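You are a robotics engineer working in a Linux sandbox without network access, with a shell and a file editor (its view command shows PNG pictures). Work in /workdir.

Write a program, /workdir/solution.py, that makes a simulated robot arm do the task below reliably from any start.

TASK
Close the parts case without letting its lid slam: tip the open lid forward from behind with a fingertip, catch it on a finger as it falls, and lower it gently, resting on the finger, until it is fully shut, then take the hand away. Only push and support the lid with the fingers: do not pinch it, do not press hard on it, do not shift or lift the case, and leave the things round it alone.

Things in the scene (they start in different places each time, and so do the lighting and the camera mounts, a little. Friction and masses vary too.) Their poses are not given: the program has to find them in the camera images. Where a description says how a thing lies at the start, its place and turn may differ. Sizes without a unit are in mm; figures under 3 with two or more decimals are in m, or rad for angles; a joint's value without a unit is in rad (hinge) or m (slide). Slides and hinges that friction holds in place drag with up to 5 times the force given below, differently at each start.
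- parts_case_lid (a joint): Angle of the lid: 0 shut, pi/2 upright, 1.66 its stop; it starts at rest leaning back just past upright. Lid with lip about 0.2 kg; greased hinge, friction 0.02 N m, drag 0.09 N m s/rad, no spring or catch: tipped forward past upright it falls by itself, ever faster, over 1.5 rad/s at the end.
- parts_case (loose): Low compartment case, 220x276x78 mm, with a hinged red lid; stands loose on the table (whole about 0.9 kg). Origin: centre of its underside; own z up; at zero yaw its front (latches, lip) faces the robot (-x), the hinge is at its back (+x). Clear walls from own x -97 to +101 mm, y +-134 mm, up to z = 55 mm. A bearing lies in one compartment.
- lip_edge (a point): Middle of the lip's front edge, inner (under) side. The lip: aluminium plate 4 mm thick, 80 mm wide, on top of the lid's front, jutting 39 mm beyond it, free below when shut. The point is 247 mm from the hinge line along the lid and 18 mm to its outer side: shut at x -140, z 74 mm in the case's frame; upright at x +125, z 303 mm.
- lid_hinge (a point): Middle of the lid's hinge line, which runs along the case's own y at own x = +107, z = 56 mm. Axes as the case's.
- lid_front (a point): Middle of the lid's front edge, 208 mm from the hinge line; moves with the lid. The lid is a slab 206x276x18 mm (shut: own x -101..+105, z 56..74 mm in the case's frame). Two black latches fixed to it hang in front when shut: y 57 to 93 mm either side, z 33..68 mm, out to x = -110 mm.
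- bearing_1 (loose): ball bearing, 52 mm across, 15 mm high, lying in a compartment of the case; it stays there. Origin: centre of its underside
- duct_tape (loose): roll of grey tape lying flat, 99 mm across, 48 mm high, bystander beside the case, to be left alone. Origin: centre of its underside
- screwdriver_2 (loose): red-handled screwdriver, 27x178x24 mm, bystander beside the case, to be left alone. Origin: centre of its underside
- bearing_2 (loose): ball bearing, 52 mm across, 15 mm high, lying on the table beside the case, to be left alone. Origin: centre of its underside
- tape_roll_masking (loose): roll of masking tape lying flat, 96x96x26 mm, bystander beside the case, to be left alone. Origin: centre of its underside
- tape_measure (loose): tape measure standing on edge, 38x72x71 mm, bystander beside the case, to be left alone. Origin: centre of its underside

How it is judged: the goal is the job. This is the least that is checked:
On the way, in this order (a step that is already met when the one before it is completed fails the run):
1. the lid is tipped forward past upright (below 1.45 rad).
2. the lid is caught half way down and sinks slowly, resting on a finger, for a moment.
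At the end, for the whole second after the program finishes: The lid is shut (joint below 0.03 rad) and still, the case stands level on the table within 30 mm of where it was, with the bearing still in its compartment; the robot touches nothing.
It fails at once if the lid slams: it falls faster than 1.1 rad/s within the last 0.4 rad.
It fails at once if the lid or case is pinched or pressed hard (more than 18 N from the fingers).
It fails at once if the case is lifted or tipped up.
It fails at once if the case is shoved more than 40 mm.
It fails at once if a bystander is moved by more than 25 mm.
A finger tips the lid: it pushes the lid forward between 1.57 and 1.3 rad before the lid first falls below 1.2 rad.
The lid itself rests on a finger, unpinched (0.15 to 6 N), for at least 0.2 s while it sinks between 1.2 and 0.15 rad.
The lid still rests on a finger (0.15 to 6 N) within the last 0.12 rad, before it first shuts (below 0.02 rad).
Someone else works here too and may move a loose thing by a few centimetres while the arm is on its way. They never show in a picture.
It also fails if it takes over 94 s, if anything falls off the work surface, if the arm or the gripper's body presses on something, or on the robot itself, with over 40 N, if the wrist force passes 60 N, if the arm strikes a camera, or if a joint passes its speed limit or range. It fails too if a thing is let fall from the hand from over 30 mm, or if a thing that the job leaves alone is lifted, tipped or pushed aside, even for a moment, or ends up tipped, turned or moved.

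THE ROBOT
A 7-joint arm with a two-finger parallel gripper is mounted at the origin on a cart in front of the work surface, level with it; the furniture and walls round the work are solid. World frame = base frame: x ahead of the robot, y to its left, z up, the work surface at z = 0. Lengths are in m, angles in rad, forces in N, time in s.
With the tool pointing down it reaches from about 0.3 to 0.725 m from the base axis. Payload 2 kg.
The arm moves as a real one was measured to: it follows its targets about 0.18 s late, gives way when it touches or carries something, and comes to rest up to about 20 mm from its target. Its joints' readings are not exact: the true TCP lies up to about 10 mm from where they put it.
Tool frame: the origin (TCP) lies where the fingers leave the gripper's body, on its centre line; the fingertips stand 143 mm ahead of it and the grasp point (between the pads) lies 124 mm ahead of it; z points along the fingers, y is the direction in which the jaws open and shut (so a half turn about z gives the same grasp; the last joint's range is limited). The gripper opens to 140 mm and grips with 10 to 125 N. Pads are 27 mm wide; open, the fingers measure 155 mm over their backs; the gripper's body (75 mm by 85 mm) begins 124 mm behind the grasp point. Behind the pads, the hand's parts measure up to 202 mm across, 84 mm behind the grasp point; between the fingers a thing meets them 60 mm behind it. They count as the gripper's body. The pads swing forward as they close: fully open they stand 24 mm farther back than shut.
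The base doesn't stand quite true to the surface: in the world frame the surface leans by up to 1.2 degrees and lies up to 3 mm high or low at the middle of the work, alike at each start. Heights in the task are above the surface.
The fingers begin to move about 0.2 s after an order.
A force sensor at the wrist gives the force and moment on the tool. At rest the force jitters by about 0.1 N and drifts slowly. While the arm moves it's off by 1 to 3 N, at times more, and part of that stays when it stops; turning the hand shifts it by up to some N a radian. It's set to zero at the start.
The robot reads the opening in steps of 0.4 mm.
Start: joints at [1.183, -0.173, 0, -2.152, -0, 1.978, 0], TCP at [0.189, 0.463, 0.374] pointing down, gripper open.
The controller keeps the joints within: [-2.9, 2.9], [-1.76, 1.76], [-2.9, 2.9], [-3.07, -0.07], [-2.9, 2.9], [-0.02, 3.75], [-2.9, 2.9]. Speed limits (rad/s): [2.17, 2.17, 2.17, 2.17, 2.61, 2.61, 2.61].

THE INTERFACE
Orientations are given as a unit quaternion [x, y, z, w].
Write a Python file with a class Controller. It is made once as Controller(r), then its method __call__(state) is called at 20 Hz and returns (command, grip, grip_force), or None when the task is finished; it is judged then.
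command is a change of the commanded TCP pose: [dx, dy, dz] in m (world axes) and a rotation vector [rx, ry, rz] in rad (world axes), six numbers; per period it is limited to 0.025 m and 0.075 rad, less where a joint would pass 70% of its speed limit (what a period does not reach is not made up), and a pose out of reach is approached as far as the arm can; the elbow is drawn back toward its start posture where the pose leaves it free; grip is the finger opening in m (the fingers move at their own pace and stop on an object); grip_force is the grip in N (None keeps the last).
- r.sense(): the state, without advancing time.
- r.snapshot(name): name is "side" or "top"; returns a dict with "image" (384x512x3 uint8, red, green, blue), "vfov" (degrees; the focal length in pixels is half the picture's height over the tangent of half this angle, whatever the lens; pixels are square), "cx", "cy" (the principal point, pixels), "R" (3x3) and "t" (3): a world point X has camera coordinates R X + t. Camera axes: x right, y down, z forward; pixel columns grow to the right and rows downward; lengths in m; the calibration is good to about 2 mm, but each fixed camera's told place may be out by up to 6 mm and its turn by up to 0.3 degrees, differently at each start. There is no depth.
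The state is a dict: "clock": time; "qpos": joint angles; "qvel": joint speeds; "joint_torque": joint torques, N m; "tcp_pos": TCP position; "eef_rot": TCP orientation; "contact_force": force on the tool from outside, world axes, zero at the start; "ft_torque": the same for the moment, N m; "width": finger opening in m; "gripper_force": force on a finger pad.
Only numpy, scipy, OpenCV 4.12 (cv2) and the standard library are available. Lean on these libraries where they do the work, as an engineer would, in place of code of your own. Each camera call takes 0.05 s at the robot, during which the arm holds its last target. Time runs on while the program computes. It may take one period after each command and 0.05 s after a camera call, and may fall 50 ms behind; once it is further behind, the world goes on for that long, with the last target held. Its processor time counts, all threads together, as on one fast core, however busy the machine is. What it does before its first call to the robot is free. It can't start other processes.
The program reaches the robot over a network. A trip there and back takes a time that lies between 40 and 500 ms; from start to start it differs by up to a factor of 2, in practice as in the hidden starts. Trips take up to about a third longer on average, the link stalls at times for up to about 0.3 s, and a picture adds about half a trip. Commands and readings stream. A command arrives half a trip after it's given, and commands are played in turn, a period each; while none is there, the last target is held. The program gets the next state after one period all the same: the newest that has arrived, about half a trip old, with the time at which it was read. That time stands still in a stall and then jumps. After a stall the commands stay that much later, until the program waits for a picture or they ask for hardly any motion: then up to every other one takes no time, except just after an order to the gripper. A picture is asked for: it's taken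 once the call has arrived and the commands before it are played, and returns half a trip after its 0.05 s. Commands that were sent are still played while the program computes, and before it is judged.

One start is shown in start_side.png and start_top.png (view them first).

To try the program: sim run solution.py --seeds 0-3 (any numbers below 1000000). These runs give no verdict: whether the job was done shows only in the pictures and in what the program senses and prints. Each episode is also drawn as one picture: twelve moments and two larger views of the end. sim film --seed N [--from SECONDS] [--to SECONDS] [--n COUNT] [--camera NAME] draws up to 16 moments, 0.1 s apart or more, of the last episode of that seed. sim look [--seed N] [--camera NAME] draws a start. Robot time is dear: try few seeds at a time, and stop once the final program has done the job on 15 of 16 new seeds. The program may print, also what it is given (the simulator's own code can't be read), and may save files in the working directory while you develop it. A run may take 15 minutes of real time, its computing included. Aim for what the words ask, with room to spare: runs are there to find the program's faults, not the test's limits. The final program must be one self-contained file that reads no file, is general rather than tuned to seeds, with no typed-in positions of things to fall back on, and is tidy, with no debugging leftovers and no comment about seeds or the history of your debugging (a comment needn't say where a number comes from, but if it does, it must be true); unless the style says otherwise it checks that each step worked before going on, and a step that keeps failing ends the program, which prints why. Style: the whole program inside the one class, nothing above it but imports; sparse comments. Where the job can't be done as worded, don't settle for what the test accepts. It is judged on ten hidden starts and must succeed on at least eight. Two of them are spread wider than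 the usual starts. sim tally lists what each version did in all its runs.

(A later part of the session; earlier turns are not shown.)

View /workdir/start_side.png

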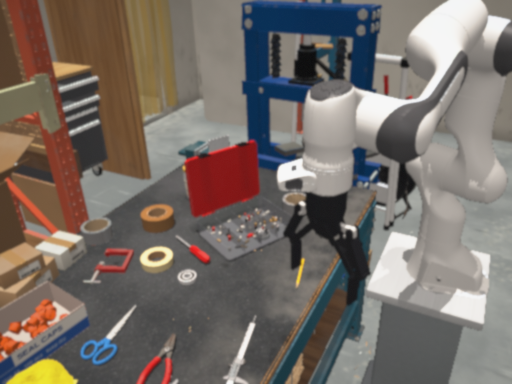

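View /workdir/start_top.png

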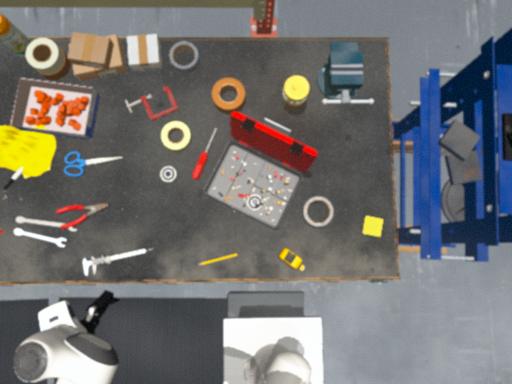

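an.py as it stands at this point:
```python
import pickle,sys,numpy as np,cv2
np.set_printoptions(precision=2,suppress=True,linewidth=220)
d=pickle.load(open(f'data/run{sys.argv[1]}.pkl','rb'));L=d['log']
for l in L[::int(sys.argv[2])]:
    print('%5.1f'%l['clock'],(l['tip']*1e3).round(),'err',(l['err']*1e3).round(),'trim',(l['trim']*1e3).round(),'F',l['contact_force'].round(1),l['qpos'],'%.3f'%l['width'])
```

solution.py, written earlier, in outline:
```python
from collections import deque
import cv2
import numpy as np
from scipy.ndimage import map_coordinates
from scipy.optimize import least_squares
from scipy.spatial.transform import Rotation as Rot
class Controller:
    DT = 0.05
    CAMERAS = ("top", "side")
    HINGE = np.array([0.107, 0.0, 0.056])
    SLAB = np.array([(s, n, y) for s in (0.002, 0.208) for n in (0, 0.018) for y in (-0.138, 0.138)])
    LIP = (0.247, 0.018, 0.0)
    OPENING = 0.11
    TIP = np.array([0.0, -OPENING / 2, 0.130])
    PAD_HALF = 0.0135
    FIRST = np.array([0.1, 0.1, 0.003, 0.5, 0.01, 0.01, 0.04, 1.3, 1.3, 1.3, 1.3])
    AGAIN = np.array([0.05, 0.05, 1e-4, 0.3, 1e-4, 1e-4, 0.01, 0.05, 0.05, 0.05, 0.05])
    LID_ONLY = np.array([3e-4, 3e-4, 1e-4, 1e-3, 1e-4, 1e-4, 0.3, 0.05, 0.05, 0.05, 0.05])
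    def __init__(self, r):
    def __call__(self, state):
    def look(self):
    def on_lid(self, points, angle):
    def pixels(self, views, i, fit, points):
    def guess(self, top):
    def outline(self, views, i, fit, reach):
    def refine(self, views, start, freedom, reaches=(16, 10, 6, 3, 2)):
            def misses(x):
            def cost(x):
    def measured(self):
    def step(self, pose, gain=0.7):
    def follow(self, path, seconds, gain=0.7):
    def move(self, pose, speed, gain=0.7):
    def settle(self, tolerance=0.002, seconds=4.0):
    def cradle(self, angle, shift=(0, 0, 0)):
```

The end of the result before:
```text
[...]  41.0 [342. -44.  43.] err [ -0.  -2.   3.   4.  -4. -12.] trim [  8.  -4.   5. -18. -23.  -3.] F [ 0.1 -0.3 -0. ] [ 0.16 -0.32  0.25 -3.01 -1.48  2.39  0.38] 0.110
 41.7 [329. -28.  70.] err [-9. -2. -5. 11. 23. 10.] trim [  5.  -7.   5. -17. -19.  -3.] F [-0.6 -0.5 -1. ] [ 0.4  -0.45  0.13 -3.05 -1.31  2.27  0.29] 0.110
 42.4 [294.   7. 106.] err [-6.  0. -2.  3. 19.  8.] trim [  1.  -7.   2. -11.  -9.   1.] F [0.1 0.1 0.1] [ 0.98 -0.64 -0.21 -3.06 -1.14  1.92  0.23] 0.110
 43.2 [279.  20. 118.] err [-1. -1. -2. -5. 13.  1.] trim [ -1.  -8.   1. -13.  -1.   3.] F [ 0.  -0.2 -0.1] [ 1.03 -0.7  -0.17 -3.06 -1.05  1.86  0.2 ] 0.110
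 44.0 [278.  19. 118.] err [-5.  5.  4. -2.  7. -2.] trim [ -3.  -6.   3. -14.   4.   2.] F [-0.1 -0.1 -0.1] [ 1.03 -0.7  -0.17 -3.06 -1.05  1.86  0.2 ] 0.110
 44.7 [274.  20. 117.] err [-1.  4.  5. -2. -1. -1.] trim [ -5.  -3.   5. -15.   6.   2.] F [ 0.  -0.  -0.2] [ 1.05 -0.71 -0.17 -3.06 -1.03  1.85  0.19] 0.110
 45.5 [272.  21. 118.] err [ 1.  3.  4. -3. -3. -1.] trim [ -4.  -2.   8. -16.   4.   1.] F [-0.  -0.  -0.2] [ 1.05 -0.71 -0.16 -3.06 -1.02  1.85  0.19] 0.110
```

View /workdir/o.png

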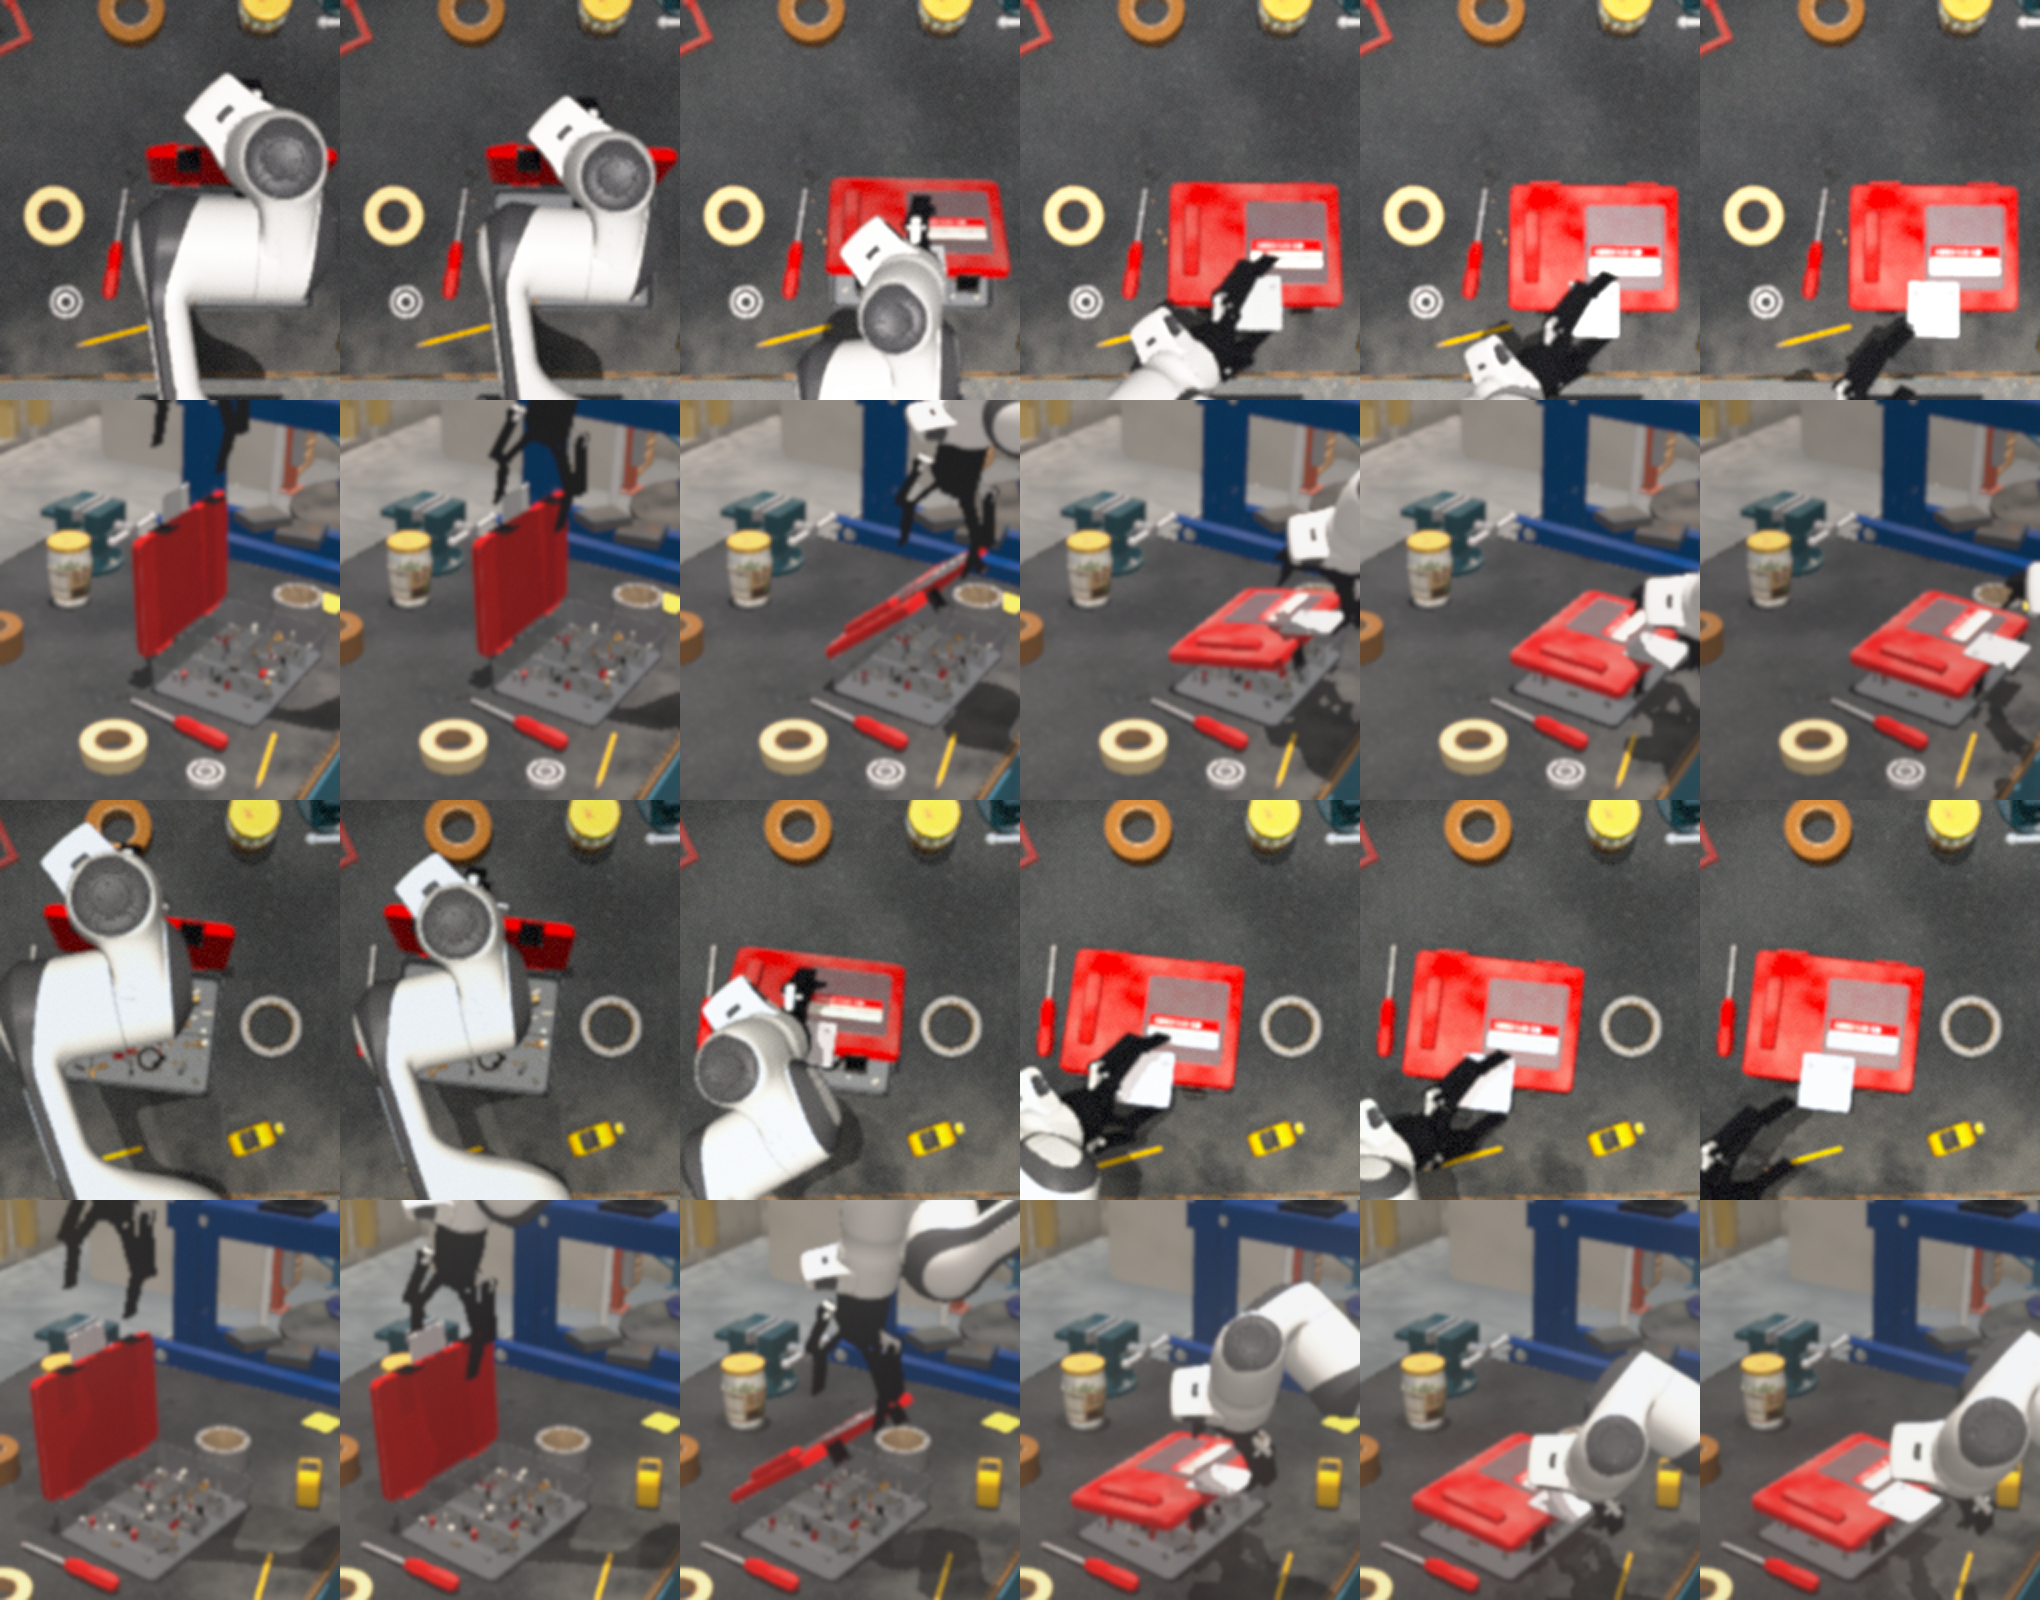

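```bash
cd /workdir; cat > ov.py <<'E'
import pickle,sys,numpy as np,cv2
from solution import Controller as C
np.set_printoptions(precision=4,suppress=True,linewidth=200)
c=C.__new__(C)
def prep(vs):
    for v in vs:
        rgb=v['image'].astype(np.float32); v['red']=rgb[...,0]-rgb[...,1:].max(2)
    return vs
def draw(vs,f,i):
    im=cv2.resize(vs[i]['image'][...,::-1],None,fx=4,fy=4,interpolation=cv2.INTER_CUBIC)
    uv=(c.pixels(vs,i,f,np.r_[c.SLAB,[(.247,.02,-.04),(.247,.02,.04)]])+.5)*4-.5
    cv2.polylines(im,[cv2.convexHull(uv[:8].round().astype(np.int32))],True,(0,255,0),1)
    for u in uv[8:]: cv2.circle(im,tuple(np.round(u).astype(int)),2,(0,255,0),-1)
    for u in (c.outline(vs,i,f,3)[2]+.5)*4-.5: cv2.circle(im,tuple(np.round(u).astype(int)),1,(255,255,0),-1)
    m=uv.mean(0).astype(int); return im[m[1]-210:m[1]+210,m[0]-250:m[0]+250]
if __name__=='__main__':
  rows=[]
  for s in sys.argv[1:]:
    d=pickle.load(open(f'data/run{s}.pkl','rb'));r=[[],[]];print(d['fit'])
    for (st,vs,_),a in zip(d['pics'][-4:],(.7,.25,0,0)):
        g=d['fit'].copy();g[6]=a;prep(vs)
        f,n=c.refine(vs,g,c.LID_ONLY)
        f2,n2=c.refine(vs,g,np.array([.01,.01,1e-4,.05,1e-4,1e-4,.3,.05,.05,.05,.05]));print(f[:7],n,f2[:7],n2)
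        for i in(0,1): r[i].append(draw(vs,f,i))
    rows+=[np.hstack(x) for x in r]
  cv2.imwrite('o.png',np.vstack(rows))
E
python ov.py 3 4; python an.py 4 15 | cut -c1-210
```

View /workdir/o.png

```text
[ 0.4812 -0.0335 -0.0004 -0.0223 -0.0009  0.0029  1.6001 -0.5557  0.373  -0.1878 -0.6407]
[ 0.4812 -0.0333 -0.0004 -0.0223 -0.0009  0.0029  0.711 ] 80 [ 0.4784 -0.0302 -0.0004 -0.0384 -0.0009  0.0029  0.7188] 105
[ 0.4811 -0.0331 -0.0004 -0.0222 -0.0009  0.0029  0.2325] 121 [ 0.4795 -0.0309 -0.0004 -0.0263 -0.0009  0.0029  0.2435] 152
[ 0.4811 -0.0331 -0.0004 -0.0222 -0.0009  0.0029 -0.014 ] 119 [ 0.4803 -0.0306 -0.0004 -0.0228 -0.0009  0.0029 -0.0007] 147
[ 0.4812 -0.0331 -0.0004 -0.0222 -0.0009  0.0029 -0.0202] 134 [ 0.4805 -0.0306 -0.0004 -0.0228 -0.0009  0.0029 -0.0058] 162
[ 0.5508  0.112  -0.0027 -0.1218  0.0023  0.0046  1.6124 -0.2277  1.0195 -1.2441  0.6861]
[ 0.5508  0.112  -0.0027 -0.1219  0.0023  0.0046  0.6734] 30 [ 0.5485  0.1218 -0.0027 -0.1693  0.0023  0.0046  0.682 ] 83
[ 0.5511  0.1121 -0.0027 -0.1218  0.0023  0.0046  0.1689] 66 [ 0.5537  0.1198 -0.0027 -0.145   0.0023  0.0046  0.1896] 119
[ 0.5511  0.1121 -0.0027 -0.1218  0.0023  0.0045 -0.0228] 54 [ 0.554   0.1197 -0.0027 -0.1435  0.0023  0.0046  0.0266] 120
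[ 0.5511  0.1122 -0.0027 -0.1218  0.0023  0.0045 -0.0229] 54 [ 0.5541  0.1197 -0.0027 -0.1421  0.0023  0.0046  0.0258] 128
  0.0 [138. 483. 242.] err [0. 0. 0. 0. 0. 0.] trim [0. 0. 0. 0. 0. 0.] F [0. 0. 0.] [ 1.18 -0.17  0.   -2.15  0.    1.98 -0.  ] 0.140
  1.9 [138. 483. 242.] err [-0. -0. -0. -1.  0.  0.] trim [0. 0. 0. 0. 0. 0.] F [ 0.1  0.2 -0.9] [ 1.18 -0.17 -0.   -2.15  0.    1.98  0.  ] 0.128
  2.7 [168. 468. 340.] err [ -1.  -5.   1. -18.   0.  12.] trim [0. 0. 0. 0. 0. 0.] F [-0.2  0.2 -0.4] [ 1.15 -0.22 -0.03 -1.96  0.    1.75 -0.06] 0.110
  3.4 [247. 411. 341.] err [-9. -6.  2. -8. -3. 13.] trim [0. 0. 0. 0. 0. 0.] F [ 1.2 -0.1 -0. ] [ 1.06 -0.23 -0.11 -1.97 -0.05  1.75 -0.25] 0.110
  4.2 [380. 282. 343.] err [  2.   6.   2.  -9. -17.  13.] trim [0. 0. 0. 0. 0. 0.] F [-0.1 -1.6 -0.1] [ 0.88 -0.24 -0.26 -1.96 -0.12  1.79 -0.65] 0.110
  4.9 [504. 175. 345.] err [ 7.  7.  3.  6. -7. 11.] trim [0. 0. 0. 0. 0. 0.] F [-0.3 -0.2 -0.2] [ 0.7  -0.09 -0.36 -1.81 -0.12  1.86 -1.01] 0.110
  5.7 [592. 103. 345.] err [  6.   7.   4.   9. -14.  14.] trim [ 3.  3.  2.  3. -6.  6.] F [ 0.7 -0.3  0.3] [ 0.52  0.11 -0.36 -1.6  -0.02  1.88 -1.26] 0.110
  6.4 [601. 105. 347.] err [ 5. -1.  2.  4. -9.  8.] trim [  6.   5.   3.   7. -11.  11.] F [-0.1 -0.2  0.1] [ 0.44  0.13 -0.29 -1.57 -0.02  1.88 -1.27] 0.110
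  7.2 [603. 108. 349.] err [ 3. -5.  0. -5. -6.  3.] trim [  8.   3.   4.   6. -15.  13.] F [ 0.2 -0.2  0. ] [ 0.38  0.13 -0.22 -1.56 -0.02  1.88 -1.27] 0.110
  7.9 [605. 108. 350.] err [  2.  -4.  -0. -11.  -5.   1.] trim [  9.   1.   4.   2. -17.  14.] F [ 0.2  0.2 -0.2] [ 0.33  0.13 -0.17 -1.55 -0.02  1.88 -1.28] 0.110
  8.7 [605. 108. 350.] err [  1.  -4.  -0. -15.  -5.  -0.] trim [ 10.  -2.   4.  -5. -20.  15.] F [ 0.2  0.1 -0.2] [ 0.3   0.13 -0.14 -1.55 -0.02  1.88 -1.28] 0.110
 10.9 [606. 106. 349.] err [  0.  -2.  -0. -10.  -3.  -3.] trim [ 10.  -3.   3. -12. -22.  14.] F [ 0.2 -0.1  0. ] [ 0.26  0.13 -0.1  -1.55 -0.03  1.88 -1.28] 0.110
 11.7 [607. 105. 349.] err [-0. -1. -0. -6. -2. -5.] trim [ 10.  -4.   3. -16. -23.  12.] F [ 0.2  0.  -0.1] [ 0.25  0.13 -0.09 -1.55 -0.04  1.88 -1.28] 0.110
 12.4 [612. 104. 329.] err [-5. -0. -1. -0.  1. -7.] trim [  9.  -4.   3. -18. -23.   9.] F [ 0.1 -0.2  0.4] [ 0.24  0.14 -0.07 -1.59 -0.04  1.93 -1.28] 0.110
 13.2 [611. 103. 276.] err [ -4.   1.  -0.   3.  -1. -15.] trim [  6.  -4.   4. -17. -23.   2.] F [ 0.5 -0.  -0.4] [ 0.23  0.14 -0.06 -1.72 -0.05  2.06 -1.28] 0.110
 13.9 [608. 103. 252.] err [ -1.   1.   0.   3.  -2. -10.] trim [  5.  -4.   4. -15. -24.  -4.] F [0.2 0.1 0. ] [ 0.22  0.14 -0.06 -1.79 -0.05  2.13 -1.27] 0.110
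 14.7 [608. 104. 251.] err [-1.  0. -2.  1. -1. -3.] trim [  4.  -3.   3. -14. -24.  -8.] F [0.2 0.1 0. ] [ 0.22  0.14 -0.05 -1.79 -0.06  2.13 -1.26] 0.110
 16.8 [608. 104. 249.] err [-1. -0. -0.  0. -1.  1.] trim [  3.  -3.   2. -14. -25.  -8.] F [ 0.1 -0.1  0.2] [ 0.21  0.14 -0.04 -1.79 -0.06  2.13 -1.25] 0.110
 17.6 [607. 104. 249.] err [-1. -0.  0.  0. -1.  1.] trim [  3.  -3.   2. -14. -25.  -8.] F [0.3 0.1 0.2] [ 0.21  0.14 -0.04 -1.79 -0.06  2.13 -1.25] 0.110
 18.3 [601. 106. 247.] err [-0. -1.  2.  0. -2.  1.] trim [  3.  -4.   3. -13. -26.  -7.] F [ 0.1 -0.3 -0.5] [ 0.21  0.13 -0.04 -1.82 -0.06  2.14 -1.25] 0.110
 19.1 [586. 108. 247.] err [-1. -1. -0. -1.  3. -0.] trim [  3.  -4.   4. -14. -25.  -7.] F [0.6 0.1 0.4] [ 0.21  0.08 -0.03 -1.88 -0.07  2.16 -1.24] 0.110
 19.8 [564. 109. 242.] err [-1.  0. -0. -1. -0.  1.] trim [  3.  -5.   3. -14. -24.  -7.] F [0.1 0.5 0.6] [ 0.21  0.02 -0.02 -1.97 -0.07  2.19 -1.22] 0.110
 20.5 [542. 111. 233.] err [-1.  1.  1.  0. -3.  1.] trim [  2.  -4.   4. -15. -25.  -7.] F [ 0.3 -0.3  0.4] [ 0.21 -0.04 -0.01 -2.06 -0.08  2.22 -1.21] 0.110
 21.3 [520. 111. 219.] err [-1.  2.  1. 12. -4.  4.] trim [  2.  -3.   4. -12. -27.  -5.] F [0.4 0.2 0.4] [ 0.21 -0.08  0.02 -2.14 -0.13  2.24 -1.14] 0.110
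 22.1 [504. 112. 207.] err [-1.  2.  1.  8.  1.  5.] trim [  2.  -2.   5.  -7. -28.  -3.] F [0.4 0.5 0.2] [ 0.22 -0.1   0.05 -2.19 -0.22  2.25 -1.04] 0.110
 22.8 [494. 112. 198.] err [-0.  1. -0.  2. -1.  4.] trim [  1.  -1.   5.  -4. -28.  -0.] F [-0.2  0.1  0.2] [ 0.23 -0.13  0.07 -2.25 -0.29  2.28 -0.96] 0.110
 24.9 [489. 113. 194.] err [ 0.  0. -0. -4. -5.  0.] trim [  1.  -1.   5.  -6. -31.   1.] F [-0.3 -0.2 -0.2] [ 0.24 -0.14  0.07 -2.28 -0.32  2.29 -0.92] 0.110
 25.7 [489. 113. 194.] err [ 0.  1. -0. -1. -3.  1.] trim [  2.  -1.   5.  -8. -33.   1.] F [-0.3  0.  -0.2] [ 0.24 -0.14  0.07 -2.28 -0.33  2.29 -0.91] 0.110
 26.4 [483. 112. 186.] err [-1.  0.  0. -0. -2.  2.] trim [  2.  -0.   5.  -8. -34.   2.] F [-0.4  0.  -0.3] [ 0.24 -0.15  0.09 -2.32 -0.4   2.3  -0.83] 0.110
 27.2 [472. 112. 172.] err [-0. -0.  1.  2.  0.  3.] trim [  1.  -0.   5.  -8. -34.   3.] F [-0.2  0.2 -0.3] [ 0.25 -0.16  0.13 -2.37 -0.52  2.31 -0.68] 0.110
 28.0 [459. 113. 154.] err [-1. -2.  1. -6.  7. -1.] trim [  1.  -1.   5.  -8. -33.   4.] F [-0.2  0.1 -0.4] [ 0.26 -0.17  0.18 -2.43 -0.66  2.31 -0.49] 0.110
 28.7 [447. 114. 139.] err [  1.  -3.   0. -13.  21.  -7.] trim [  1.  -2.   5. -16. -26.   1.] F [-0.2 -0.4 -0.2] [ 0.29 -0.16  0.21 -2.47 -0.78  2.29 -0.31] 0.110
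 29.4 [437. 112. 121.] err [  3.  -1.  -1. -16.   4.  -6.] trim [  2.  -3.   5. -24. -20.  -3.] F [-0.   0.6 -0.3] [ 0.34 -0.11  0.22 -2.48 -0.87  2.22 -0.16] 0.110
 30.2 [430. 111. 110.] err [ 6. -0.  0. -8. -4. -5.] trim [  4.  -4.   4. -33. -22.  -7.] F [-0.2  0.3 -0.8] [ 0.38 -0.07  0.22 -2.48 -0.91  2.17 -0.07] 0.110
 30.9 [430. 110. 108.] err [ 6. -0.  3.  4. -2.  3.] trim [  7.  -4.   5. -33. -23.  -7.] F [-1.3  0.7 -0.6] [ 0.42 -0.06  0.19 -2.47 -0.92  2.15 -0.05] 0.110
 31.7 [431. 110. 108.] err [ 5.  0.  3.  4. -3.  7.] trim [ 10.  -4.   7. -30. -24.  -4.] F [-2.2  0.3 -0.6] [ 0.46 -0.05  0.15 -2.46 -0.92  2.15 -0.05] 0.110
 32.4 [433. 109. 109.] err [ 2.  1.  1.  3. -0.  8.] trim [ 12.  -3.   8. -29. -25.  -0.] F [-2.4  0.2 -0.9] [ 0.48 -0.05  0.12 -2.46 -0.93  2.15 -0.05] 0.110
 34.6 [435. 109. 110.] err [ 0.  1. -0.  1.  2.  6.] trim [ 12.  -3.   8. -27. -25.   3.] F [-2.3 -0.1 -0.7] [ 0.51 -0.05  0.1  -2.46 -0.93  2.15 -0.05] 0.110
 35.4 [435. 109. 108.] err [-0.  1.  0.  7.  2. -2.] trim [ 12.  -2.   8. -26. -24.   6.] F [-1.9 -0.1 -0.4] [ 0.52 -0.04  0.09 -2.45 -0.94  2.14 -0.04] 0.110
 36.1 [433. 110.  93.] err [-2.  0.  1.  7.  7. -3.] trim [ 12.  -2.   8. -23. -22.   4.] F [-0.3  0.4 -0.7] [ 0.56  0.03  0.09 -2.44 -0.99  2.09  0.08] 0.110
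 36.8 [431. 111.  73.] err [-5. -0.  1.  4.  6.  1.] trim [ 10.  -2.   9. -22. -20.   2.] F [-0.4 -0.4 -0.7] [ 0.61  0.08  0.08 -2.45 -1.05  2.08  0.21] 0.110
 37.6 [429. 112.  57.] err [-5. -1.  1.  8.  8.  3.] trim [  7.  -3.   9. -19. -13.   3.] F [-0.2  0.2 -0.3] [ 0.65  0.11  0.05 -2.46 -1.1   2.08  0.31] 0.110
 38.3 [428. 110.  54.] err [-4.  2. -7. 13. -2.  5.] trim [  5.  -2.   8. -13. -13.   5.] F [ 0.1 -0.1 -0.1] [ 0.68  0.12  0.03 -2.46 -1.1   2.08  0.31] 0.110
 39.1 [426. 109.  53.] err [-2.  3. -8. 16. -2.  5.] trim [  3.  -1.   3.  -5. -14.   8.] F [0.2 0.1 0. ] [ 0.7   0.12  0.01 -2.47 -1.1   2.08  0.32] 0.110
 39.8 [424. 110.  49.] err [ 0.  1. -4.  7. -2.  4.] trim [  3.  -0.   0.   1. -16.  10.] F [ 0.   0.3 -0. ] [ 0.71  0.12 -0.01 -2.47 -1.11  2.09  0.33] 0.110
 40.6 [423. 111.  46.] err [ 1.  1. -2.  0.  0.  1.] trim [  3.   0.  -1.   2. -16.  12.] F [ 0.1  0.  -0. ] [ 0.72  0.12 -0.02 -2.48 -1.11  2.1   0.33] 0.110
 42.8 [423. 112.  45.] err [-0.  0. -0. -2.  1. -1.] trim [  3.   1.  -2.   1. -15.  11.] F [ 0.3 -0.1  0.1] [ 0.73  0.12 -0.03 -2.48 -1.11  2.11  0.34] 0.110
 43.5 [411. 115.  39.] err [ -0.  -2.   6.  -0.   1. -10.] trim [  3.   0.  -0.   0. -15.   9.] F [ 0.2 -0.2 -0.1] [ 0.76  0.12 -0.03 -2.5  -1.11  2.11  0.36] 0.110
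 44.3 [405. 129.  47.] err [ -5.  -9.   4. -16.  13. -14.] trim [  2.  -3.   3.  -2. -12.   1.] F [-0.2  0.  -0.9] [ 0.79  0.1  -0.03 -2.51 -1.09  2.1   0.37] 0.110
 45.1 [374. 164.  89.] err [ -4.  -3.   3. -16.  19.  -4.] trim [  0.  -6.   4. -12.  -2.  -3.] F [-0.2  0.2 -0.7] [ 0.87  0.01  0.03 -2.48 -0.95  1.97  0.32] 0.110
 45.8 [356. 185. 115.] err [-2. -2. -1. -7. 12. -2.] trim [ -1.  -7.   5. -17.   6.  -4.] F [ 0.  -0.1  0. ] [ 0.92 -0.02  0.06 -2.44 -0.88  1.88  0.28] 0.110
 46.5 [354. 184. 116.] err [-4.  5.  4. -1.  5. -2.] trim [ -3.  -6.   6. -19.  10.  -5.] F [-0.   0.  -0.1] [ 0.92 -0.02  0.06 -2.44 -0.87  1.88  0.27] 0.110
 47.3 [352. 186. 117.] err [-2.  4.  3.  1.  2. -2.] trim [ -4.  -4.   8. -18.  12.  -6.] F [ 0.  -0.1 -0.2] [ 0.92 -0.02  0.06 -2.44 -0.86  1.87  0.27] 0.110
```

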